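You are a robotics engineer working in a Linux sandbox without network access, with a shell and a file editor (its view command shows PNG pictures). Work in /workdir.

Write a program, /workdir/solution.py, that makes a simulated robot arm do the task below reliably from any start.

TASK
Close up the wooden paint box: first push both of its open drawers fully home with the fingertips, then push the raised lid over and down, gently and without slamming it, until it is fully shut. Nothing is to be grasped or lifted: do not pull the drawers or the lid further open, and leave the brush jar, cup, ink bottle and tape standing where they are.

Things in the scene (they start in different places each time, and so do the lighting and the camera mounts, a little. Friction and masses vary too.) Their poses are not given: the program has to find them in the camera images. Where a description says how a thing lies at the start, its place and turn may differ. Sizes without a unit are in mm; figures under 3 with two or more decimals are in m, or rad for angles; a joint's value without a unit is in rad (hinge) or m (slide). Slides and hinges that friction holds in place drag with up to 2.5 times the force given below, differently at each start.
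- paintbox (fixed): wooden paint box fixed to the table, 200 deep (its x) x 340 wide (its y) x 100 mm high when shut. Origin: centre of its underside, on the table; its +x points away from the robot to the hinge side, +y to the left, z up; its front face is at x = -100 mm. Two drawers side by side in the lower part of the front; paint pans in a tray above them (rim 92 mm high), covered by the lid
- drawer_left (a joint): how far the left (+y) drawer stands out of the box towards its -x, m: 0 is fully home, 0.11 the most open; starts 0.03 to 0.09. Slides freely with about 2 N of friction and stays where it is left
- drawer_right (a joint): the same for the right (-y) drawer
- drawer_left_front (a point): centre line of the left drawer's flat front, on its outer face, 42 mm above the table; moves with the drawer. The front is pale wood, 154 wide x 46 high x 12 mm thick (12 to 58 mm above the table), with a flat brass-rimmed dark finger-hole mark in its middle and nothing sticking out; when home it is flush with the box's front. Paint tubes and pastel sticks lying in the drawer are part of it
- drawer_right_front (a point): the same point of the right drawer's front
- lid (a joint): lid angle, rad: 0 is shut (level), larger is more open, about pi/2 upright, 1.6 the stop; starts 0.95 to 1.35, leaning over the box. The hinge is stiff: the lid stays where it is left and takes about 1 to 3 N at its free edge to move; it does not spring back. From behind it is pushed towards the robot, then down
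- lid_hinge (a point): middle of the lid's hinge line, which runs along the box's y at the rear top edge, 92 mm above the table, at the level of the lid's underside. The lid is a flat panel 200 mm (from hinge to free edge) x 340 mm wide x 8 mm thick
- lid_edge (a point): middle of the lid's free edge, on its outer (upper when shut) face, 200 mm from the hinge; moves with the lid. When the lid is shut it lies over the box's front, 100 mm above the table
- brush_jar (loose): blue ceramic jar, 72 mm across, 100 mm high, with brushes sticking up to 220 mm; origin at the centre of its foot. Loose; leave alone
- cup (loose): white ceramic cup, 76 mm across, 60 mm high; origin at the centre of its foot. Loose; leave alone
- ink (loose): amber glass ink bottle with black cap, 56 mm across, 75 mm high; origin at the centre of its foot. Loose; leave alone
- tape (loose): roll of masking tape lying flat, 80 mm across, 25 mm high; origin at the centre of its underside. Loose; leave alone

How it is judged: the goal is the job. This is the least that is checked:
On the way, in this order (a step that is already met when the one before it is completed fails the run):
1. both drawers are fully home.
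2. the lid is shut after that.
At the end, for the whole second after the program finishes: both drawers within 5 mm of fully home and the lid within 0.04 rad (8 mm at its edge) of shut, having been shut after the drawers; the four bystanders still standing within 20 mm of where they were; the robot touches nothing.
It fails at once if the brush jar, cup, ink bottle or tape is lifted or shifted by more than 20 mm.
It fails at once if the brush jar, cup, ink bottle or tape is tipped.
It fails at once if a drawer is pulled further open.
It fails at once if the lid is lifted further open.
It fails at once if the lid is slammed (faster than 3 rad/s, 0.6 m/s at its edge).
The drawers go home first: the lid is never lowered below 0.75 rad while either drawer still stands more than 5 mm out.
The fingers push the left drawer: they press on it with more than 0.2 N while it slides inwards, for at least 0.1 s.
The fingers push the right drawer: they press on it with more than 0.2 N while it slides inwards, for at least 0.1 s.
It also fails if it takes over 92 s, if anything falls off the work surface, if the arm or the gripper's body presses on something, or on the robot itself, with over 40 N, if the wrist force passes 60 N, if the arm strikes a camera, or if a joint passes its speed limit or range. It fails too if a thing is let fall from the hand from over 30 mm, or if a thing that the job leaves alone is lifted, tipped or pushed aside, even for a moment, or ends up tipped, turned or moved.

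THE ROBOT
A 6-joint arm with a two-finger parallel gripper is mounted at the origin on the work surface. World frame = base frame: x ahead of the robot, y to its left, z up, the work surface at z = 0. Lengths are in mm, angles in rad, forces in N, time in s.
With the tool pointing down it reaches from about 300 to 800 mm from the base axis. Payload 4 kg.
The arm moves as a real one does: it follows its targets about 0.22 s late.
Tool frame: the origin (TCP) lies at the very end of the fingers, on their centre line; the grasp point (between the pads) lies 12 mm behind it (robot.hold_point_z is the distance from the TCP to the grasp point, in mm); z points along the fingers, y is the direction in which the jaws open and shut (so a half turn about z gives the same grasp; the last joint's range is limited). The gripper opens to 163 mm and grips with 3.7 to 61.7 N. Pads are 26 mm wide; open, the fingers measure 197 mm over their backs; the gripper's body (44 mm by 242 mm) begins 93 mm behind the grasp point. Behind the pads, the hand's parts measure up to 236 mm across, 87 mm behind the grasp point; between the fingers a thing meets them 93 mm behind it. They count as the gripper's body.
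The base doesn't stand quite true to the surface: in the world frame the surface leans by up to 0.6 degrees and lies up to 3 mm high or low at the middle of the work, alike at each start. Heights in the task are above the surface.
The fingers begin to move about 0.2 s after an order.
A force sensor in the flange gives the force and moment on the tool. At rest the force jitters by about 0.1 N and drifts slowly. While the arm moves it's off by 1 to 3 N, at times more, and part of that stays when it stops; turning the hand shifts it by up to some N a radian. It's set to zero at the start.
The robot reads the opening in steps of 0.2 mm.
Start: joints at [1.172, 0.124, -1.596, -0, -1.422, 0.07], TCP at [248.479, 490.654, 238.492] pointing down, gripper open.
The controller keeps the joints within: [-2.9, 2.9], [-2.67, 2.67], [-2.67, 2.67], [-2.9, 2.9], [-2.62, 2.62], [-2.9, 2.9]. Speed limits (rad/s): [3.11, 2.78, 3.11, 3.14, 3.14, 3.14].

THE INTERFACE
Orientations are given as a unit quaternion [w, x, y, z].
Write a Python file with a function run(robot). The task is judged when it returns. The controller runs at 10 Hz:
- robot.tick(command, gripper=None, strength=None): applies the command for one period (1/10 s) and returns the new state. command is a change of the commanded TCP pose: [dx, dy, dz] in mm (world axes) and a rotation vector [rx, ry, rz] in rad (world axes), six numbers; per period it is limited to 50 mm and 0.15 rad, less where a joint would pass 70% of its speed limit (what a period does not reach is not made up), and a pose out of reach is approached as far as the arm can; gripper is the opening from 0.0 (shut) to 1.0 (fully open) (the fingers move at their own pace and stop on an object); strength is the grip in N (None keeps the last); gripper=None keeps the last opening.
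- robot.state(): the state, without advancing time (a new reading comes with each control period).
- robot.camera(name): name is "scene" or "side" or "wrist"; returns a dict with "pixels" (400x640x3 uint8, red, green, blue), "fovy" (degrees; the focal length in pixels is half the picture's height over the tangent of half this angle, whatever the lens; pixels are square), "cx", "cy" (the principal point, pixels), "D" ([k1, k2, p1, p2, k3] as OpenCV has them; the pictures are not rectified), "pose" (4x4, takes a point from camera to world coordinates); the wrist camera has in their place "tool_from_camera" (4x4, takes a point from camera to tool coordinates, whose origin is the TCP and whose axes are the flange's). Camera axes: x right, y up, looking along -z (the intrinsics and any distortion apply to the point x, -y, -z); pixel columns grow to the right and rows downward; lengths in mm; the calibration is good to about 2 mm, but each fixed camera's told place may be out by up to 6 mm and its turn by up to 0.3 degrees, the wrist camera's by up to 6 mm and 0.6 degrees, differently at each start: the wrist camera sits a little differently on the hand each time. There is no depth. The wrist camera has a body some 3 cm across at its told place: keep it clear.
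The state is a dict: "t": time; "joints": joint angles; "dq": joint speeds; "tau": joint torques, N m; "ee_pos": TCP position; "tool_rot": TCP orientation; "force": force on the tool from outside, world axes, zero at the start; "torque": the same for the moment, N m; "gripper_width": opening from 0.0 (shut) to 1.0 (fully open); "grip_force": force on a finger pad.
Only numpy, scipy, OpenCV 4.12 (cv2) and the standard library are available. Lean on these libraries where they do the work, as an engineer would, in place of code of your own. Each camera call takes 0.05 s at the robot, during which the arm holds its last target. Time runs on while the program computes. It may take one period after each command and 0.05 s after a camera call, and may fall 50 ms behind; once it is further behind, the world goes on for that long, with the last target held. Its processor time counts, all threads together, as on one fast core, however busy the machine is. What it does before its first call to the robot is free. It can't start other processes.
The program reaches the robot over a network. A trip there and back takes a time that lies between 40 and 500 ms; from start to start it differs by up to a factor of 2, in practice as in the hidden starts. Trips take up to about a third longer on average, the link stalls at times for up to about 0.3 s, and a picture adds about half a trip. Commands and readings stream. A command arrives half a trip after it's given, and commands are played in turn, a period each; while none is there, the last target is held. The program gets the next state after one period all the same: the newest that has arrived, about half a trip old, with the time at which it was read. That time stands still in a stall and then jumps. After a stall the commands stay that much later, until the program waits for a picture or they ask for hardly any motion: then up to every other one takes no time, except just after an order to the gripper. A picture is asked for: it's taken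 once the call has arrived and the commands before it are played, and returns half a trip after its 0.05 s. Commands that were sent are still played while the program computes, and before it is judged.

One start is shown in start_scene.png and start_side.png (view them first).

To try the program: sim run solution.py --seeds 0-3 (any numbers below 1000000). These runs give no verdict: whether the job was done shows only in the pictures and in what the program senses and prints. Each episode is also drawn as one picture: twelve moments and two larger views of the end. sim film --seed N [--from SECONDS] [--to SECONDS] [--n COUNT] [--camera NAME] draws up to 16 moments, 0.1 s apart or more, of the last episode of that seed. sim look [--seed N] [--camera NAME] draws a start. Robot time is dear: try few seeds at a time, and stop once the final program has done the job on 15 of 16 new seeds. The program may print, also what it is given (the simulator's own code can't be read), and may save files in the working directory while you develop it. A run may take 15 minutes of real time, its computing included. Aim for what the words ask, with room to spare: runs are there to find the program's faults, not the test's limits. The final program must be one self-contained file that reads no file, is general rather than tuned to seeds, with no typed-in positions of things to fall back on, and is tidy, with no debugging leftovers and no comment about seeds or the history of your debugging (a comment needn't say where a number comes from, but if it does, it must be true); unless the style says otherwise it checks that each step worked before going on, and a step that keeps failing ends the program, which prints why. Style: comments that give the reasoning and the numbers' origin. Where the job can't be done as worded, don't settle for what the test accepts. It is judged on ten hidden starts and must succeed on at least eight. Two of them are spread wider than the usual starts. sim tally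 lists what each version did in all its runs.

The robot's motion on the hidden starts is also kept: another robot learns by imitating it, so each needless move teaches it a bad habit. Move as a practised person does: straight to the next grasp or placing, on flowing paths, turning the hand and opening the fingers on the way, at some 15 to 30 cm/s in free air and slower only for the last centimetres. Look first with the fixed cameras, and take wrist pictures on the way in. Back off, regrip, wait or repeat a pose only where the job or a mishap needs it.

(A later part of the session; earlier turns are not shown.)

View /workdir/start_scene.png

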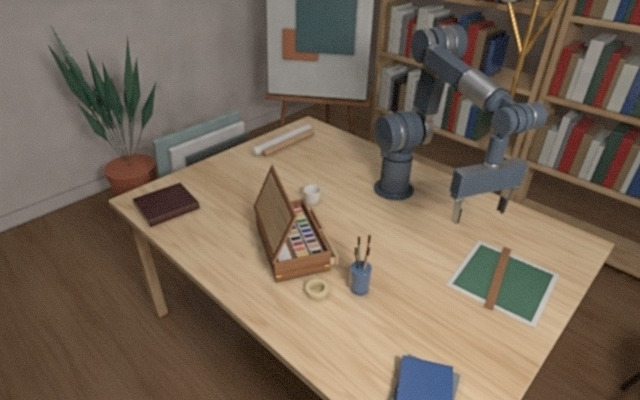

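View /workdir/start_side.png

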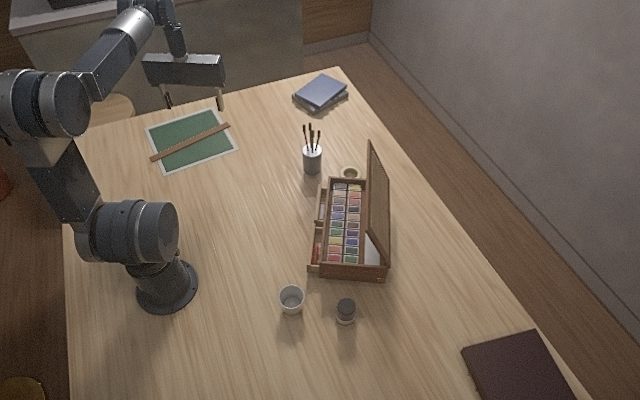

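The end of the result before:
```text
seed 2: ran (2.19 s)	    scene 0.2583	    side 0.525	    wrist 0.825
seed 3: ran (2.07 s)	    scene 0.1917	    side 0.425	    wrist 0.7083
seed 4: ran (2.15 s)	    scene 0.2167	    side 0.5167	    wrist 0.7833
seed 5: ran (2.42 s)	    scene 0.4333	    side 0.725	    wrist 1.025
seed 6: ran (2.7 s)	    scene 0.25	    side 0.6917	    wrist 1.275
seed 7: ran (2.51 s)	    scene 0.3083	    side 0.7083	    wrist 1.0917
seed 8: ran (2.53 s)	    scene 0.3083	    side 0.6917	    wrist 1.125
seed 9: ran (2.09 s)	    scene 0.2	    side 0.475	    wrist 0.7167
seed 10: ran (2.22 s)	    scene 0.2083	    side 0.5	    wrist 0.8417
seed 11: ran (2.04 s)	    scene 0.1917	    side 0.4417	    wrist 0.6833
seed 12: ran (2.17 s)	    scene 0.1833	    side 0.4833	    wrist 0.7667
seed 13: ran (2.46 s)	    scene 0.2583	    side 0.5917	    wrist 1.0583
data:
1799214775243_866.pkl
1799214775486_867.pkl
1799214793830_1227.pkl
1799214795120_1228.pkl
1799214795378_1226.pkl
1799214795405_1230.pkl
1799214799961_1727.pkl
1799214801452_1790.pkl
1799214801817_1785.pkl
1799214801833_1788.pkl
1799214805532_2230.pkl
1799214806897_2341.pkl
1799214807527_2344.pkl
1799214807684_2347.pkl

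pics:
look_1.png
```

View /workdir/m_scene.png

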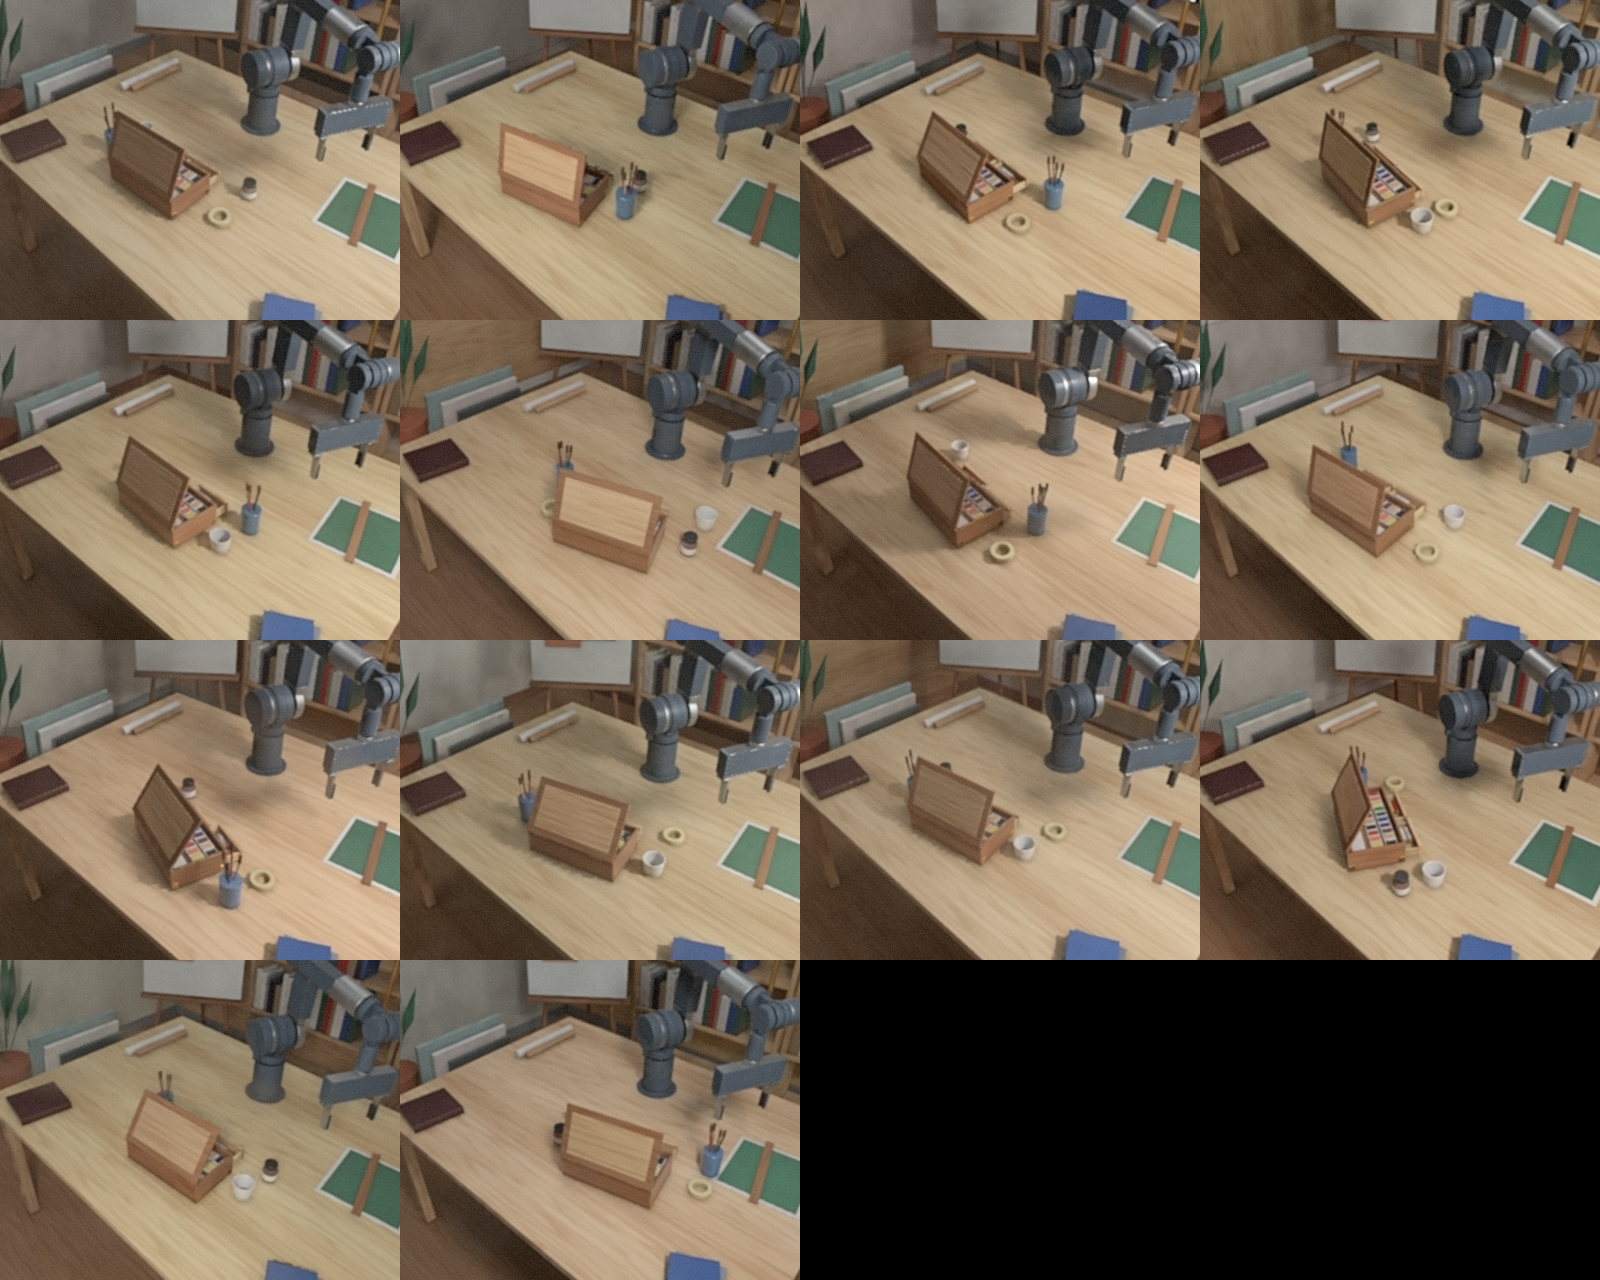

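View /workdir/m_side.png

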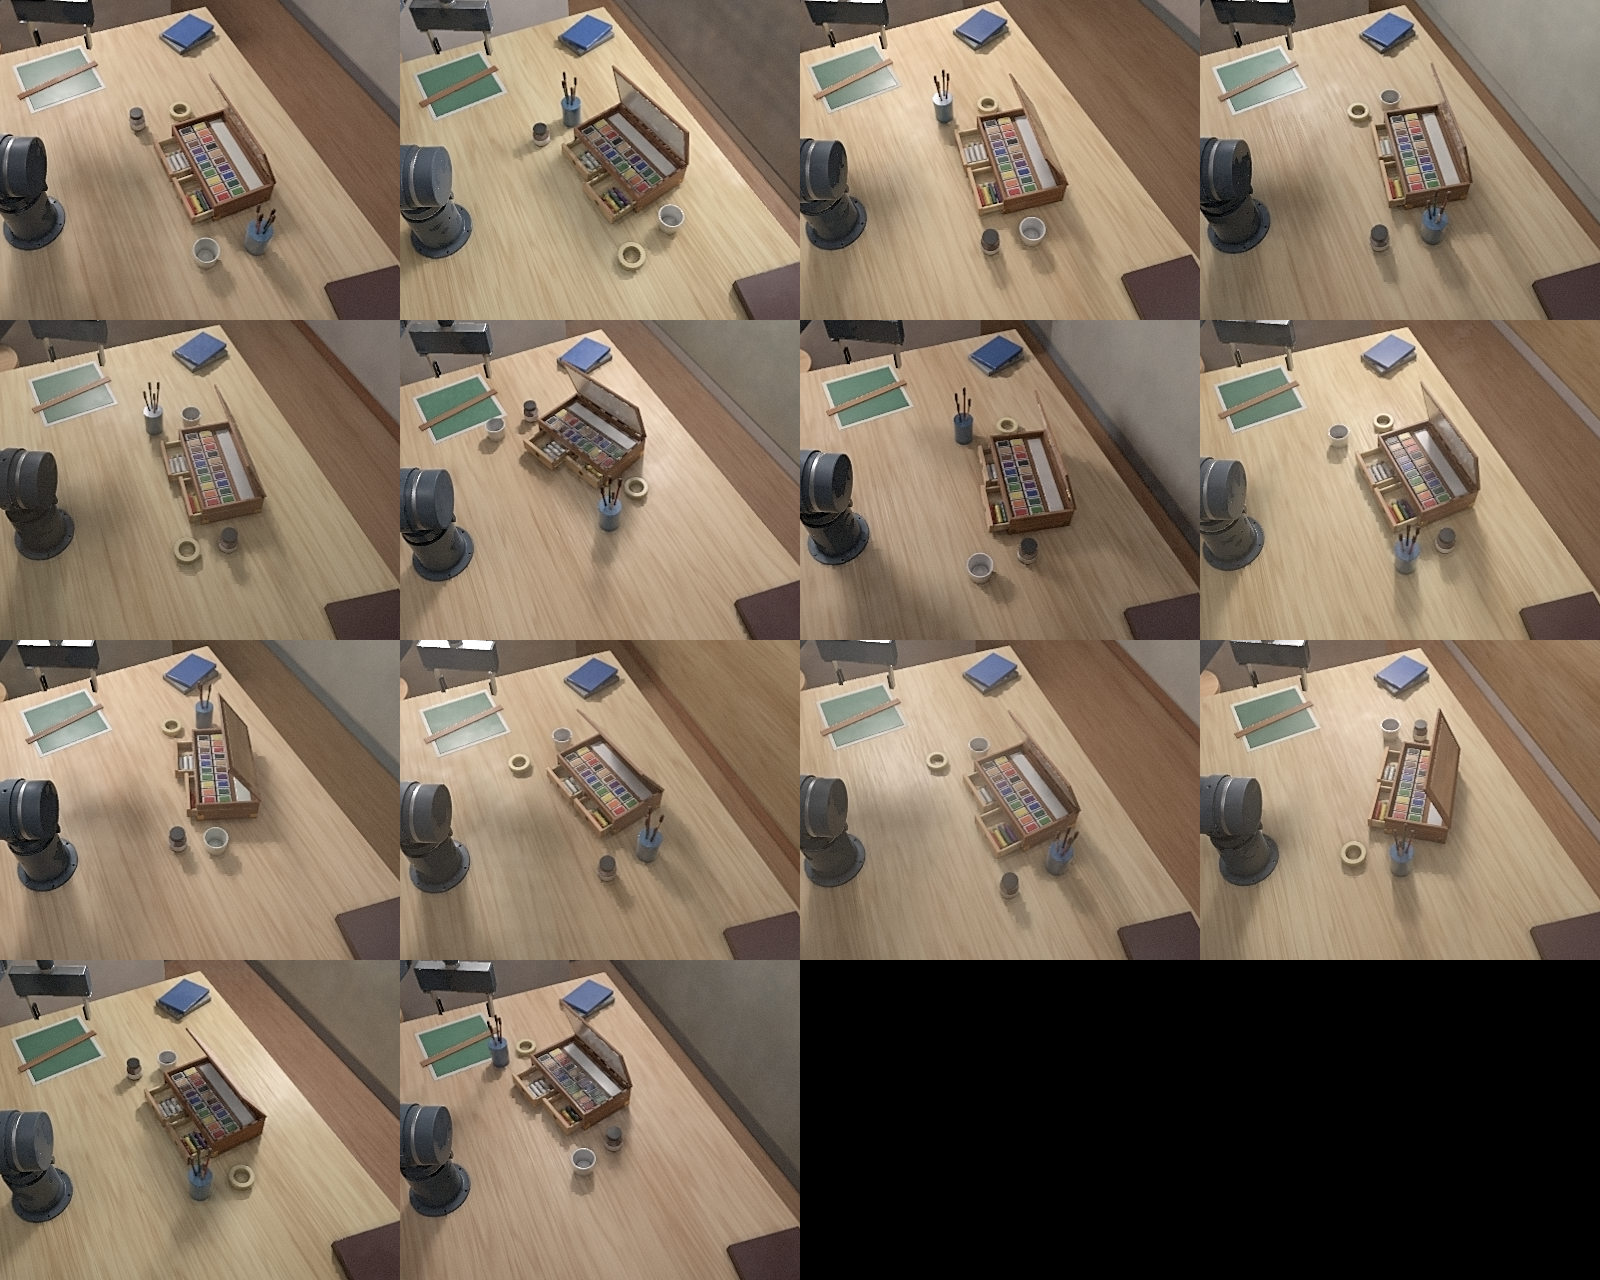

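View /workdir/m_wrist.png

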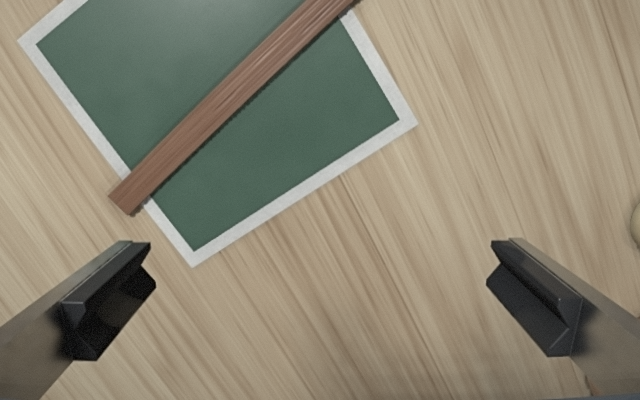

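```bash
cd /workdir; cat > zoom.py <<'E'
import pickle,glob,cv2,numpy as np
fs=sorted(glob.glob('data/*.pkl'))
D=[pickle.load(open(f,'rb')) for f in fs]
rows=[]
for i in (1,2,11):
    a=D[i]['scene']['pixels'][150:320,200:420,::-1]; b=D[i]['side']['pixels'][120:290,240:460,::-1]
    rows.append(cv2.resize(np.hstack([a,b]),None,fx=3.5,fy=3.5,interpolation=cv2.INTER_CUBIC))
cv2.imwrite('z.png',np.vstack(rows))
E
python3 zoom.py
```

View /workdir/z.png

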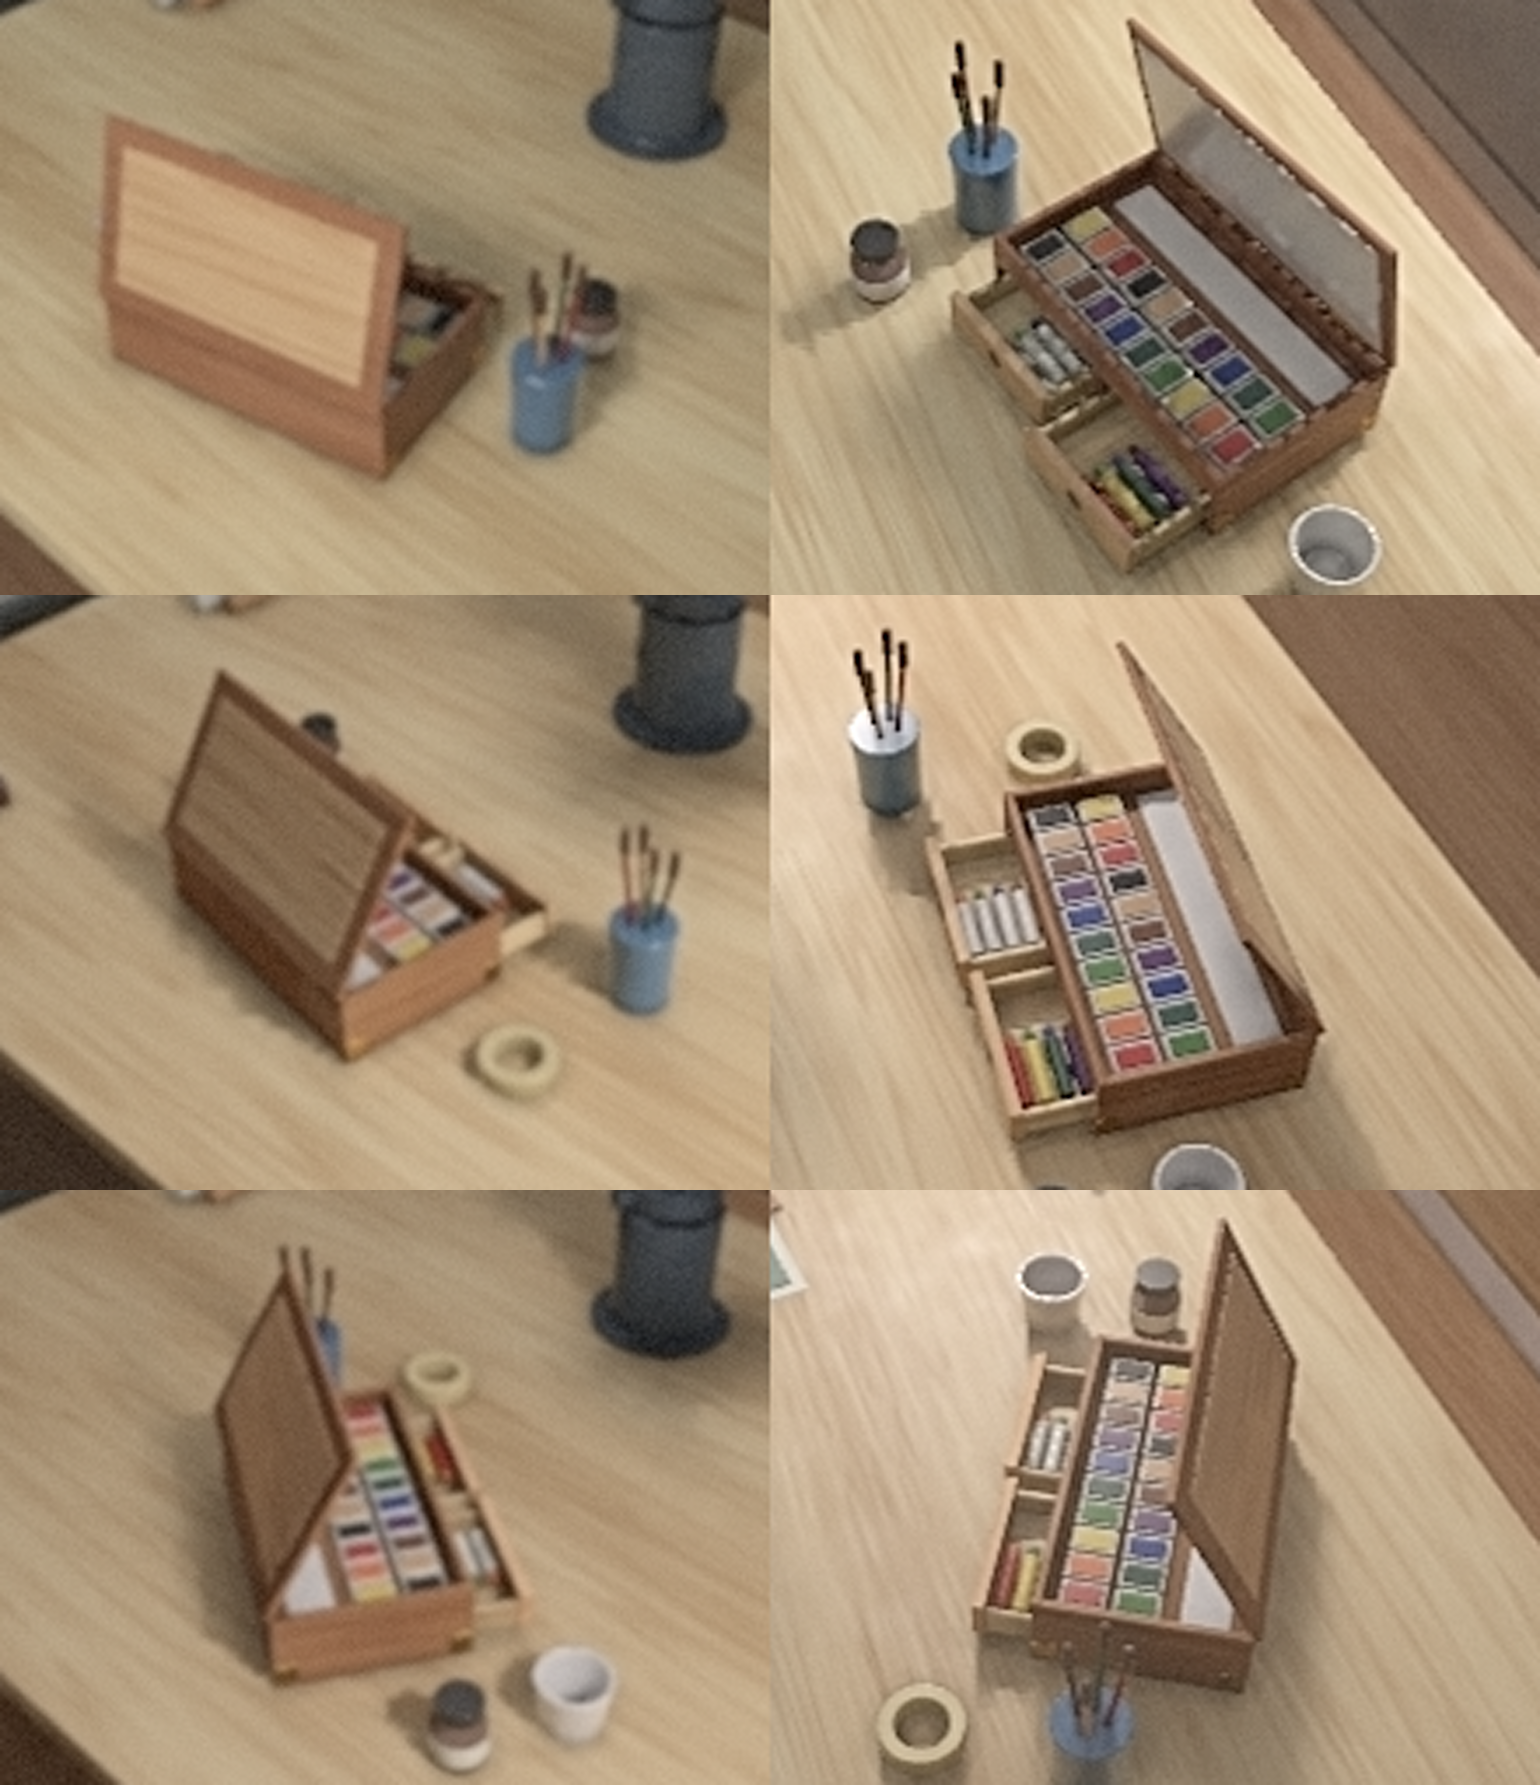

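```bash
cd /workdir; cat > feat.py <<'E'
import pickle,glob,cv2,numpy as np
fs=sorted(glob.glob('data/*.pkl'))
D=[pickle.load(open(f,'rb')) for f in fs]
rows=[]
for n,sl in (('scene',np.s_[110:340,180:450]),('side',np.s_[90:320,220:490])):
  ims=[]
  for d in D+[D[0]]:
    p=cv2.GaussianBlur(d[n]['pixels'].astype(np.float32),(0,0),0.8)[sl]+4
    f=np.log(p[...,0]/p[...,1]); f-=np.median(f)
    ims.append(np.clip(f*600+80,0,255).astype(np.uint8))
  rows+=[np.hstack(ims[i:i+5]) for i in (0,5,10)]
cv2.imwrite('z.png',np.vstack(rows))
E
python3 feat.py
```

View /workdir/z.png

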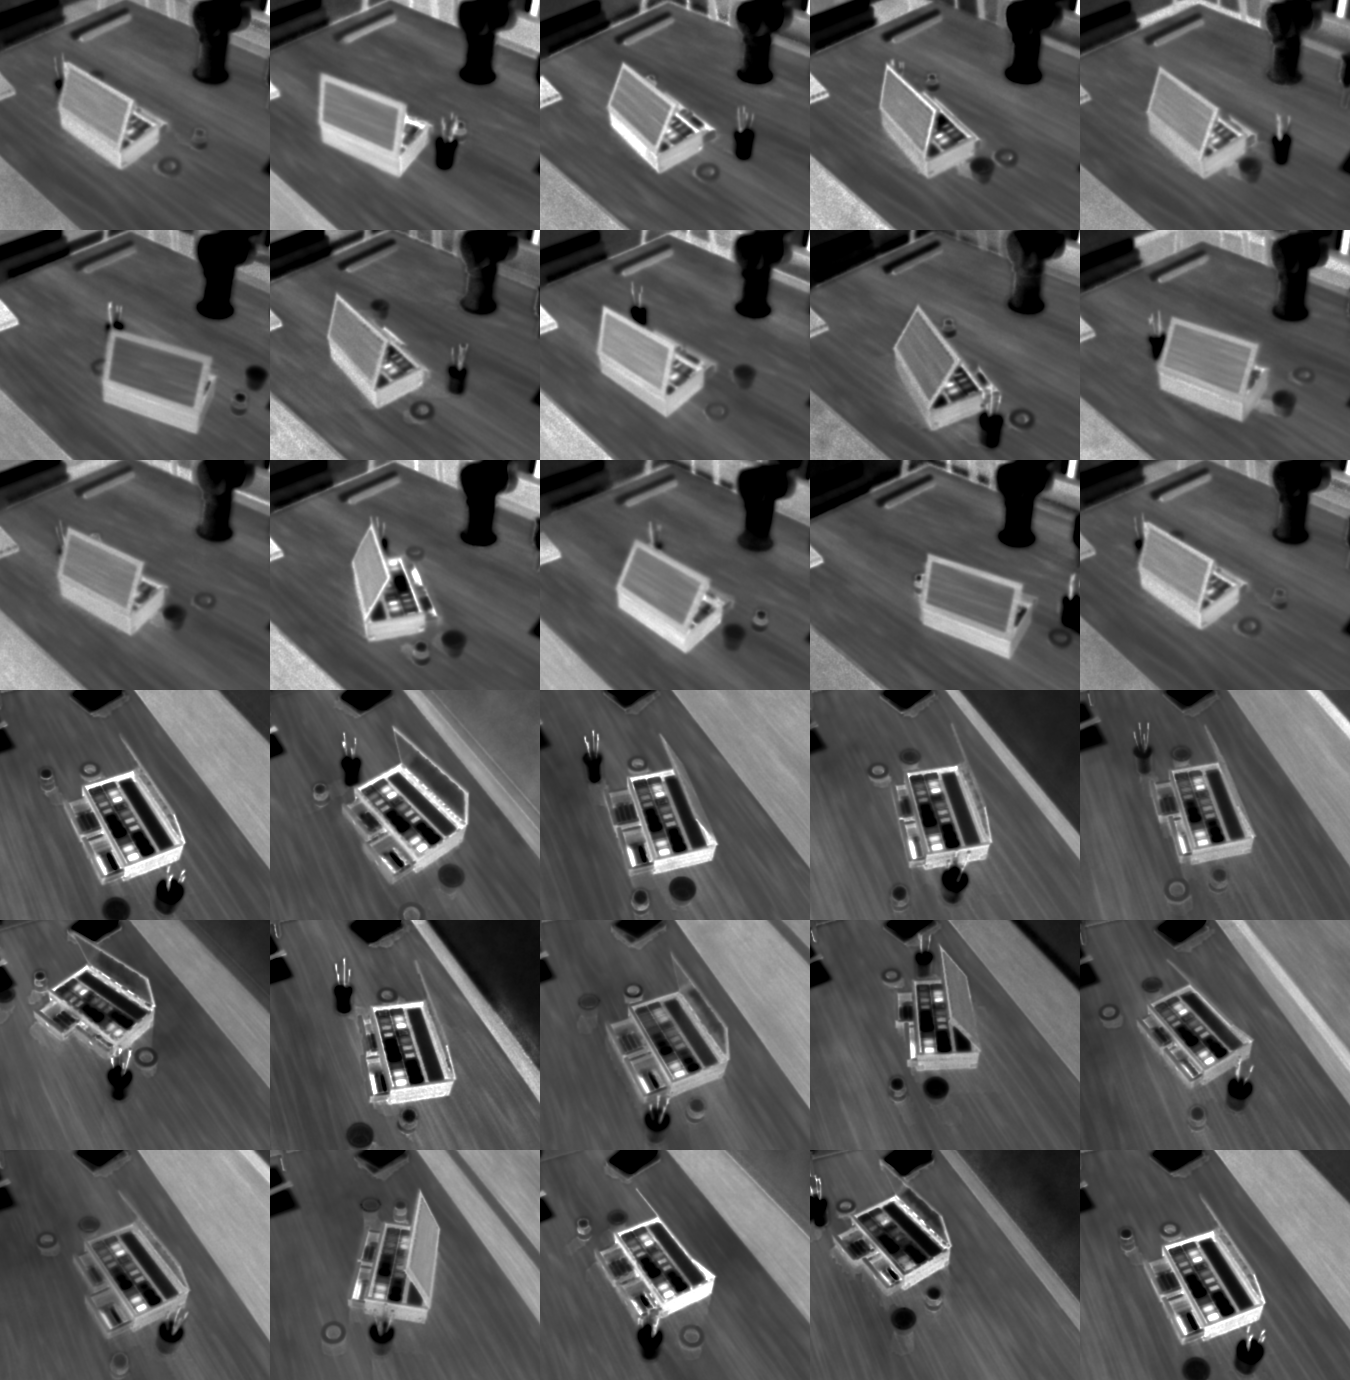

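```bash
cd /workdir; cat > vis.py <<'E'
import cv2
import numpy as np
from scipy.optimize import least_squares
from scipy.spatial.transform import Rotation

HALF_DEPTH, HALF_WIDTH, RIM = 100.0, 170.0, 92.0
LID_LENGTH, LID_THICK = 200.0, 8.0
DRAWER_TOP = 58.0
WALL = 10.0
HINGE = np.array([HALF_DEPTH, 0.0, RIM])

def rot_z(a): return Rotation.from_rotvec([0,0,a]).as_matrix()
def rot_y(a): return Rotation.from_rotvec([0,a,0]).as_matrix()

class View:
    def __init__(self, shot, pose=None):
        pose = shot["pose"] if pose is None else pose
        self.pixels = shot["pixels"]
        self.eye = pose[:3, 3]
        self.axes = pose[:3, :3] * [1, -1, -1]
        f = self.pixels.shape[0] / 2 / np.tan(np.radians(shot["fovy"]) / 2)
        self.f, self.centre, self.k1 = f, np.array([shot["cx"], shot["cy"]]), shot["D"][0]
        self.K=np.array([[f,0,shot['cx']],[0,f,shot['cy']],[0,0,1]]); self.D=np.asarray(shot['D'],float)
        rgb = cv2.GaussianBlur(self.pixels.astype(np.float32), (0, 0), 0.7) + 4
        self.red = np.log(rgb[..., 0] / rgb[..., 1])
    def project(self, pts):
        c = (pts - self.eye) @ self.axes
        n = c[..., :2] / c[..., 2:]
        return self.centre + self.f * n * (1 + self.k1 * (n * n).sum(-1, keepdims=True))
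    def sample(self, img, uv):
        uv = uv.astype(np.float32)
        return cv2.remap(img, uv[..., 0], uv[..., 1], cv2.INTER_LINEAR, borderMode=cv2.BORDER_REPLICATE)

def rim_candidates(view, count=4):
    cell=5.0
    xs,ys=np.arange(100,1100,cell),np.arange(-650,650,cell)
    X,Y=np.meshgrid(xs,ys)
    top=view.sample(view.red,view.project(np.dstack([X,Y,np.full_like(X,RIM)])))
    top=np.clip(top-cv2.GaussianBlur(top,(0,0),4),-0.06,0.06)
    g=np.arange(-42,43)*cell
    U,V=np.meshgrid(g,g)
    yaws=np.radians(np.arange(-66,67,3))
    sc=[]
    for a in yaws:
        u,v=U*np.cos(a)+V*np.sin(a),V*np.cos(a)-U*np.sin(a)
        depth=np.minimum(HALF_DEPTH-abs(u),HALF_WIDTH-abs(v))-WALL/2
        t=np.exp(-(depth/6)**2/2).astype(np.float32)
        sc.append(cv2.filter2D(top,-1,t,borderType=cv2.BORDER_CONSTANT))
    sc=np.array(sc); best,arg=sc.max(0),sc.argmax(0)
    out=[]
    for _ in range(count):
        i,j=np.unravel_index(best.argmax(),best.shape)
        out.append((xs[j],ys[i],yaws[arg[i,j]],best[i,j]))
        best[np.hypot(X-xs[j],Y-ys[i])<20]=-np.inf
    return out
E
cat > t1.py <<'E'
import pickle,glob,time
from vis import *
D=[pickle.load(open(f,'rb')) for f in sorted(glob.glob('data/*.pkl'))]
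ims=[]
for d in D:
    v=View(d['side']); t=time.process_time(); c=rim_candidates(v); print(np.round(c,2).tolist(),round(time.process_time()-t,2))
    x,y,a,_=c[0]
    U,V=np.meshgrid(np.arange(-220,140,1.),np.arange(200,-200,-1.))
    P=np.dstack([U,V,U*0+RIM])@rot_z(a).T+[x,y,0]
    im=v.sample(v.pixels,v.project(P))[...,::-1].copy()
    cv2.rectangle(im,(120,30),(320,370),(0,255,0),1); ims.append(im)
ims.append(ims[0]*0)
cv2.imwrite('z.png',np.vstack([np.hstack(ims[i:i+5]) for i in (0,5,10)]))
E
python3 t1.py
```

View /workdir/z.png

```text
[[590.0, -50.0, 0.0, 29.89], [590.0, -70.0, 0.0, 20.08], [520.0, -50.0, 0.0, 17.47], [595.0, -130.0, 0.0, 15.57]] 0.88
[[625.0, -30.0, 0.21, 31.44], [630.0, -50.0, 0.21, 20.05], [550.0, -45.0, 0.21, 17.58], [610.0, 35.0, 0.21, 16.32]] 0.74
[[610.0, -45.0, -0.21, 24.95], [605.0, -65.0, -0.16, 16.29], [540.0, -30.0, -0.16, 13.82], [620.0, 25.0, -0.16, 11.63]] 0.73
[[610.0, -25.0, -0.21, 21.85], [605.0, -45.0, -0.21, 13.47], [840.0, -390.0, 0.0, 12.32], [815.0, 80.0, -0.1, 11.78]] 0.75
[[585.0, 5.0, -0.1, 22.21], [585.0, -15.0, -0.1, 14.37], [510.0, 10.0, -0.1, 13.64], [700.0, -10.0, -0.1, 11.62]] 0.76
[[585.0, 185.0, 0.37, 29.67], [595.0, 165.0, 0.37, 18.54], [565.0, 245.0, 0.37, 17.31], [605.0, 135.0, 0.37, 14.71]] 0.76
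[[625.0, -30.0, -0.16, 22.38], [620.0, -50.0, -0.1, 14.06], [815.0, -50.0, -0.05, 13.07], [825.0, 65.0, -0.1, 12.92]] 0.74
[[635.0, 5.0, 0.05, 28.15], [635.0, -15.0, 0.05, 19.61], [635.0, 35.0, 0.05, 15.59], [630.0, 75.0, 0.05, 14.95]] 0.75
[[635.0, 70.0, -0.42, 15.32], [570.0, 95.0, -0.42, 10.7], [615.0, 30.0, -0.47, 10.5], [625.0, 50.0, -0.47, 9.3]] 0.73
[[595.0, 60.0, 0.21, 24.79], [530.0, 45.0, 0.26, 15.29], [600.0, 40.0, 0.26, 15.18], [590.0, 80.0, 0.21, 14.0]] 0.74
[[630.0, -5.0, 0.1, 25.45], [630.0, -25.0, 0.1, 17.84], [625.0, 15.0, 0.1, 16.26], [635.0, -60.0, 0.1, 14.74]] 0.73
[[605.0, 15.0, -0.58, 19.84], [590.0, -10.0, -0.58, 13.13], [640.0, 70.0, -0.52, 12.79], [625.0, 45.0, -0.52, 12.26]] 0.73
[[600.0, 55.0, 0.1, 24.61], [600.0, 35.0, 0.1, 15.42], [530.0, 55.0, 0.05, 14.65], [515.0, 40.0, 0.21, 11.88]] 0.74
[[545.0, 195.0, 0.21, 30.24], [545.0, 175.0, 0.21, 19.64], [530.0, 265.0, 0.21, 15.88], [540.0, 215.0, 0.21, 15.42]] 0.73
```

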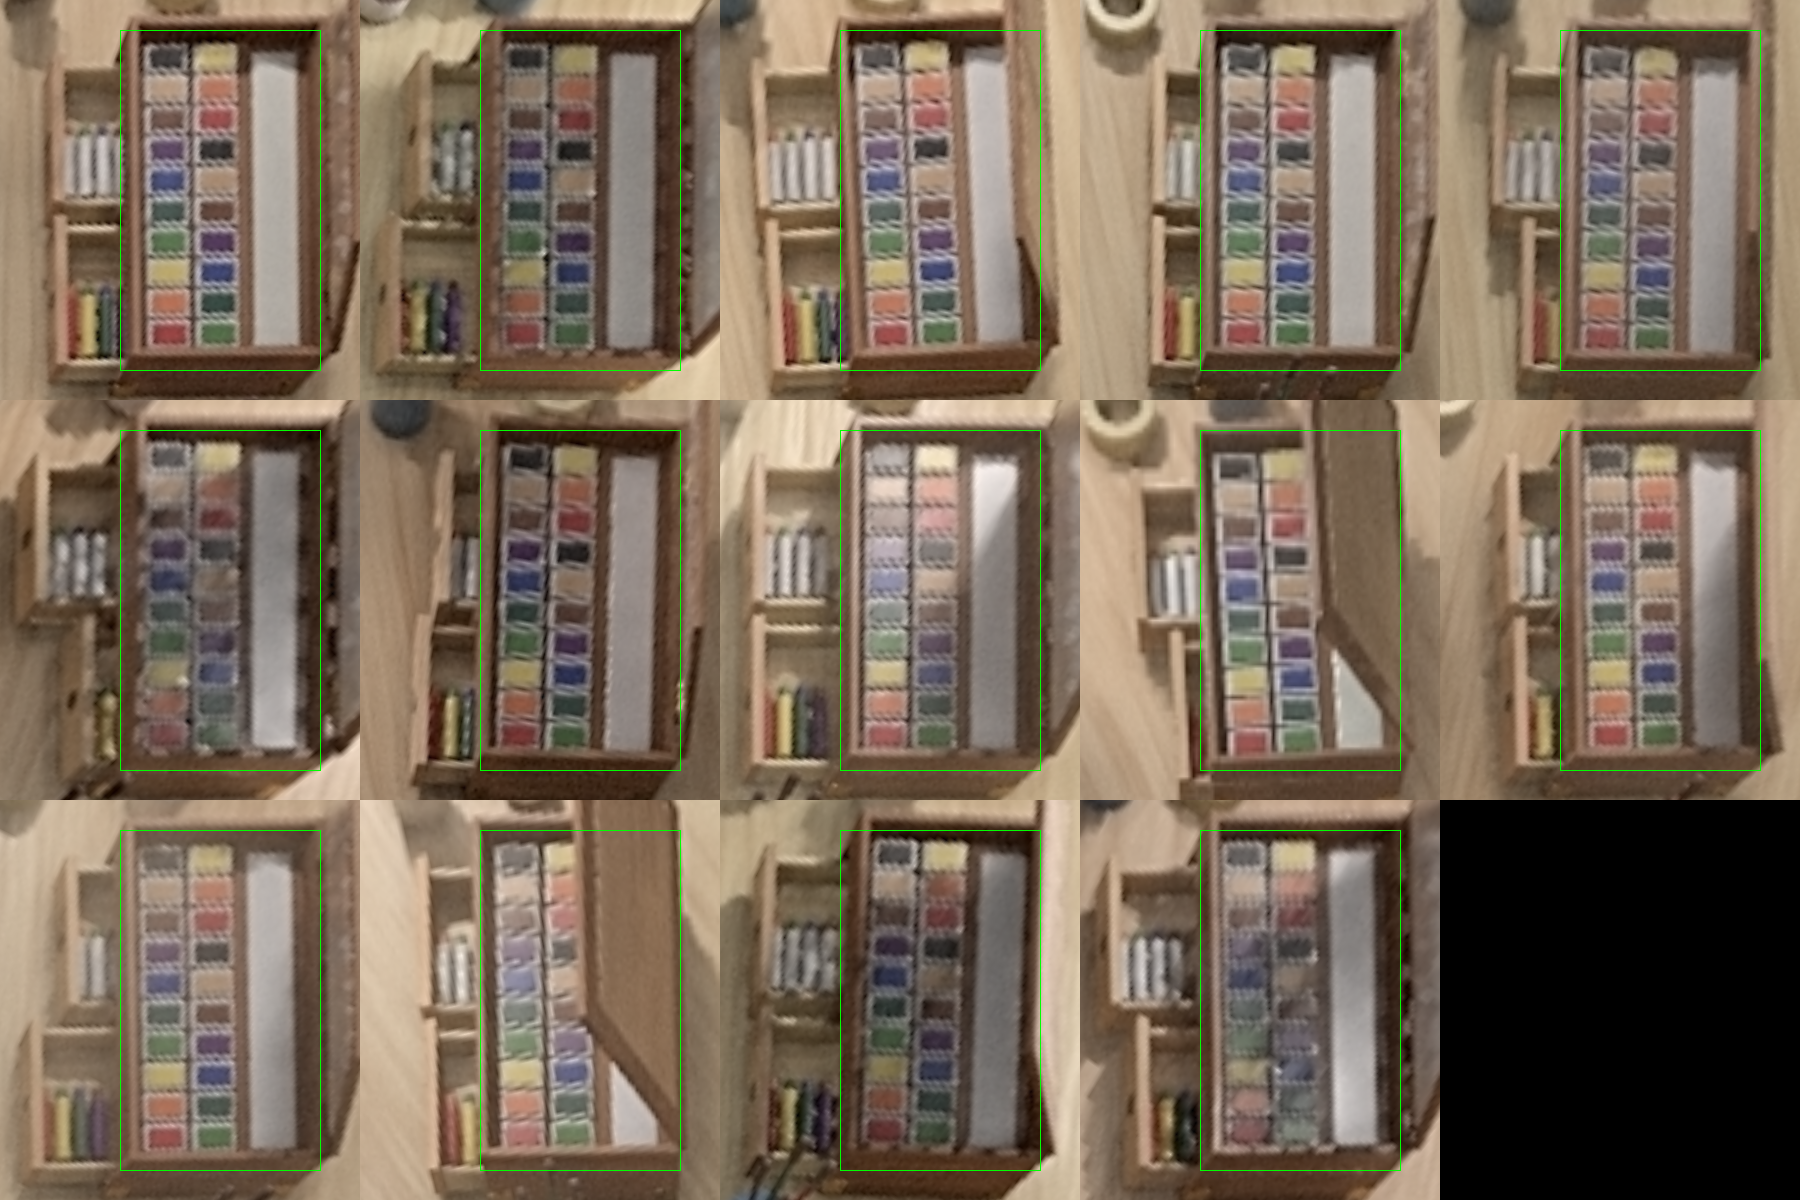

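```bash
cd /workdir; sed -i 's/np.full_like(X,RIM)/np.full_like(X,72.)/; s/cell=5.0/cell=6.0/; s/np.arange(-42,43)/np.arange(-35,36)/; s/np.arange(-66,67,3)/np.arange(-66,67,4)/; s/np.arange(100,1100,cell),np.arange(-650,650,cell)/np.arange(200,1000,cell),np.arange(-600,600,cell)/' vis.py
cat >> vis.py <<'E'

def solids(lid):
    """(rotation, centre, half size) in the box frame."""
    R = rot_y(lid)
    return [(np.eye(3), np.array([0,0,RIM/2]), np.array([HALF_DEPTH,HALF_WIDTH,RIM/2])),
            (R, HINGE + R @ [-LID_LENGTH/2,0,LID_THICK/2], np.array([LID_LENGTH/2,HALF_WIDTH,LID_THICK/2])),
            (np.eye(3), np.array([-155.,0,35]), np.array([55.,160,23]))]

def crosses(solid, eye, pts):
    R,c,h=solid
    o,d=(eye-c)@R,(pts-eye)@R+1e-9
    a,b=(-h-o)/d,(h-o)/d
    return np.minimum(a,b).max(1)<np.maximum(a,b).min(1)

def outline(eye, lid, step=12.):
    parts=solids(lid)
    P,O,L=[],[],[]
    for k,(R,c,h) in enumerate(parts[:2]):
        e=(eye-c)@R
        for ax in range(3):
            i,j=(ax+1)%3,(ax+2)%3
            n=int(2*h[ax]/step)
            for si in (-1,1):
                for sj in (-1,1):
                    if n<2 or (si*e[i]>h[i])==(sj*e[j]>h[j]): continue
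                    p=np.zeros((n,3)); p[:,ax]=np.linspace(-1,1,n)*(h[ax]-6); p[:,i]=si*h[i]; p[:,j]=sj*h[j]
                    out=np.cross(np.eye(3)[ax],p[0]-e); out*=np.sign(out@p[0])/np.linalg.norm(out)
                    q=p@R.T+c; o=R@out
                    free=np.ones(n,bool)
                    for m,s in enumerate(parts):
                        if m!=k: free&=~crosses(s,eye,q+5*o)
                    P.append(q[free]); O.append(np.tile([o,R[:,ax]],(free.sum(),1,1))); L.append(np.full(free.sum(),k==1))
    return np.vstack(P),np.vstack(O),np.concatenate(L)

def to_world(p,pts): return pts@rot_z(p[3]).T+p[:3]

def profiles(view,p,shift,reach):
    P,O,L=outline((view.eye-p[:3])@rot_z(p[3]),p[4])
    uv=view.project(to_world(p,P))
    t=view.project(to_world(p,P+O[:,1]))-uv
    n=t[:,::-1]*[1,-1]/np.linalg.norm(t,axis=1,keepdims=True)
    n*=np.sign(((view.project(to_world(p,P+O[:,0]))-uv)*n).sum(1))[:,None]
    s=np.arange(-reach-1,reach+1.01,0.5)
    pr=view.sample(view.red,(uv+shift)[:,None]+s[:,None]*n[:,None])
    return P,L,uv+shift,n,s[2:-2],pr[:,:-4]-pr[:,4:]

def score(views,p,shifts,lid_only=False):
    tot=[]
    for v,sh in zip(views,shifts):
        P,L,uv,n,s,g=profiles(v,p,sh,1.5)
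        g=np.clip(g.max(1)/0.05,0,1)
        tot.append(g[L] if lid_only else g)
    return np.concatenate(tot).mean()

def refine(views,p,reaches=(6,4,3,2)):
    z=np.r_[p,np.zeros(2*len(views))]
    for reach in reaches:
        obs=[]
        for k,v in enumerate(views):
            P,L,uv,n,s,g=profiles(v,z[:5],z[5+2*k:7+2*k],reach)
            top=g.max(1)
            w=np.clip(g-0.6*top[:,None],0,None)*(abs(s-s[g.argmax(1)][:,None])<=1.5)
            off=(w*s).sum(1)/(w.sum(1)+1e-9)
            ok=top>0.02
            obs.append((P[ok],L[ok],(uv+off[:,None]*n)[ok],n[ok],np.clip(top[ok]/0.08,0,1)))
        lid0=z[4]
        def res(z):
            r=[]
            for k,(v,(P,L,uv,n,w)) in enumerate(zip(views,obs)):
                Q=np.where(L[:,None],(P-HINGE)@rot_y(z[4]-lid0).T+HINGE,P)
                r.append(w*((v.project(to_world(z,Q))+z[5+2*k:7+2*k]-uv)*n).sum(1))
            return np.concatenate(r+[z[5:]*0.5,[z[2]*0.3]])
        z=least_squares(res,z,loss='soft_l1',f_scale=0.5,x_scale=np.r_[3,3,3,.01,.02,np.ones(len(z)-5)],max_nfev=8).x
    return z[:5],z[5:].reshape(-1,2)

def locate(views):
    x,y,a,_=rim_candidates(views[1],1)[0]
    lids=np.arange(0.8,1.61,0.04)
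    zero=np.zeros((2,2))
    lid=max(lids,key=lambda l:score(views,np.array([x,y,0,a,l]),zero,True))
    p,sh=refine(views,np.array([x,y,0,a,lid]))
    return p,sh,score(views,p,sh),(x,y,a,lid)
E
cat > t2.py <<'E'
import pickle,glob,time
from vis import *
np.set_printoptions(suppress=True,precision=3,linewidth=200)
D=[pickle.load(open(f,'rb')) for f in sorted(glob.glob('data/*.pkl'))]
ims=[]
for d in D:
    t=time.process_time(); V=[View(d['scene']),View(d['side'])]; p,sh,sc,c=locate(V); print(p,sh.ravel().round(1),round(sc,2),np.array(c),round(time.process_time()-t,2))
    for v,s in zip(V,sh):
        P,L,uv,n,_,g=profiles(v,p,s,1)
        c=v.project(p[:3]+[0,0,110]).astype(int)-[80,80]
        im=cv2.resize(v.pixels[c[1]:c[1]+160,c[0]:c[0]+160,::-1],None,fx=2,fy=2,interpolation=cv2.INTER_CUBIC)
        for u in (uv-c+.5)*2-.5: cv2.circle(im,tuple(np.round(u).astype(int)),1,(0,255,0),-1)
        ims.append(im)
ims+=[ims[0]*0]*2
cv2.imwrite('z.png',np.vstack([np.hstack(ims[i:i+6]) for i in range(0,30,6)]))
E
OMP_NUM_THREADS=1 python3 t2.py
```

View /workdir/z.png

```text
[594.387 -26.765 -40.957   0.013   1.231] [-1.6 -9.   3.8 -4.9] 0.96 [602.    -36.      0.035   1.2  ] 0.68
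[625.826  -2.267 -26.383   0.199   1.362] [-3.2 -3.7  3.7 -1. ] 1.0 [632.    -18.      0.175   1.36 ] 0.64
[604.412 -35.637 -52.74   -0.159   1.099] [  0.   -7.    4.5 -10.9] 0.97 [614.    -30.     -0.175   1.08 ] 0.67
[613.336  -5.136 -46.659  -0.221   1.325] [-2.4 -7.6  4.4 -6.1] 0.92 [620.    -12.     -0.175   1.28 ] 0.62
[582.105  20.94  -30.818  -0.116   1.175] [-3.2 -5.1  3.7 -4.1] 0.97 [590.     18.     -0.105   1.16 ] 0.62
[587.392 215.661 -15.872   0.357   1.247] [-5.7 -6.2  2.9  0.1] 0.93 [590.    204.      0.384   1.24 ] 0.62
[618.237 -16.957 -52.15   -0.187   1.277] [-4.7 -8.6  6.6 -9.1] 0.97 [632.    -18.     -0.175   1.28 ] 0.61
[644.703  21.571 -37.569   0.051   1.33 ] [-1.2 -7.   1.  -4.6] 0.95 [644.     18.      0.035   1.32 ] 0.61
[637.736  76.278 -46.441  -0.373   0.994] [ 0.2 -8.5  1.4 -8.2] 0.91 [638.     84.     -0.454   0.96 ] 0.65
[603.479  82.131 -22.583   0.226   1.003] [-0.9 -3.1  0.1 -1. ] 0.91 [602.     78.      0.244   1.   ] 0.62
[628.916  -0.811 -16.554   0.119   1.19 ] [-1.2 -0.6  0.8 -3.8] 0.91 [638.     12.      0.105   1.16 ] 0.61
[603.721  11.562 -54.861  -0.558   1.118] [  0.7  -8.5   0.8 -13.1] 0.99 [614.     30.     -0.524   1.08 ] 0.66
[610.276  77.8   -11.365   0.061   1.078] [-3.4 -2.2 -3.8  2.5] 0.96 [608.     72.      0.105   1.04 ] 0.62
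[540.597 232.879 -21.218   0.221   1.285] [-6.1 -4.7  4.6 -0.3] 0.91 [548.    216.      0.244   1.28 ] 0.62
```

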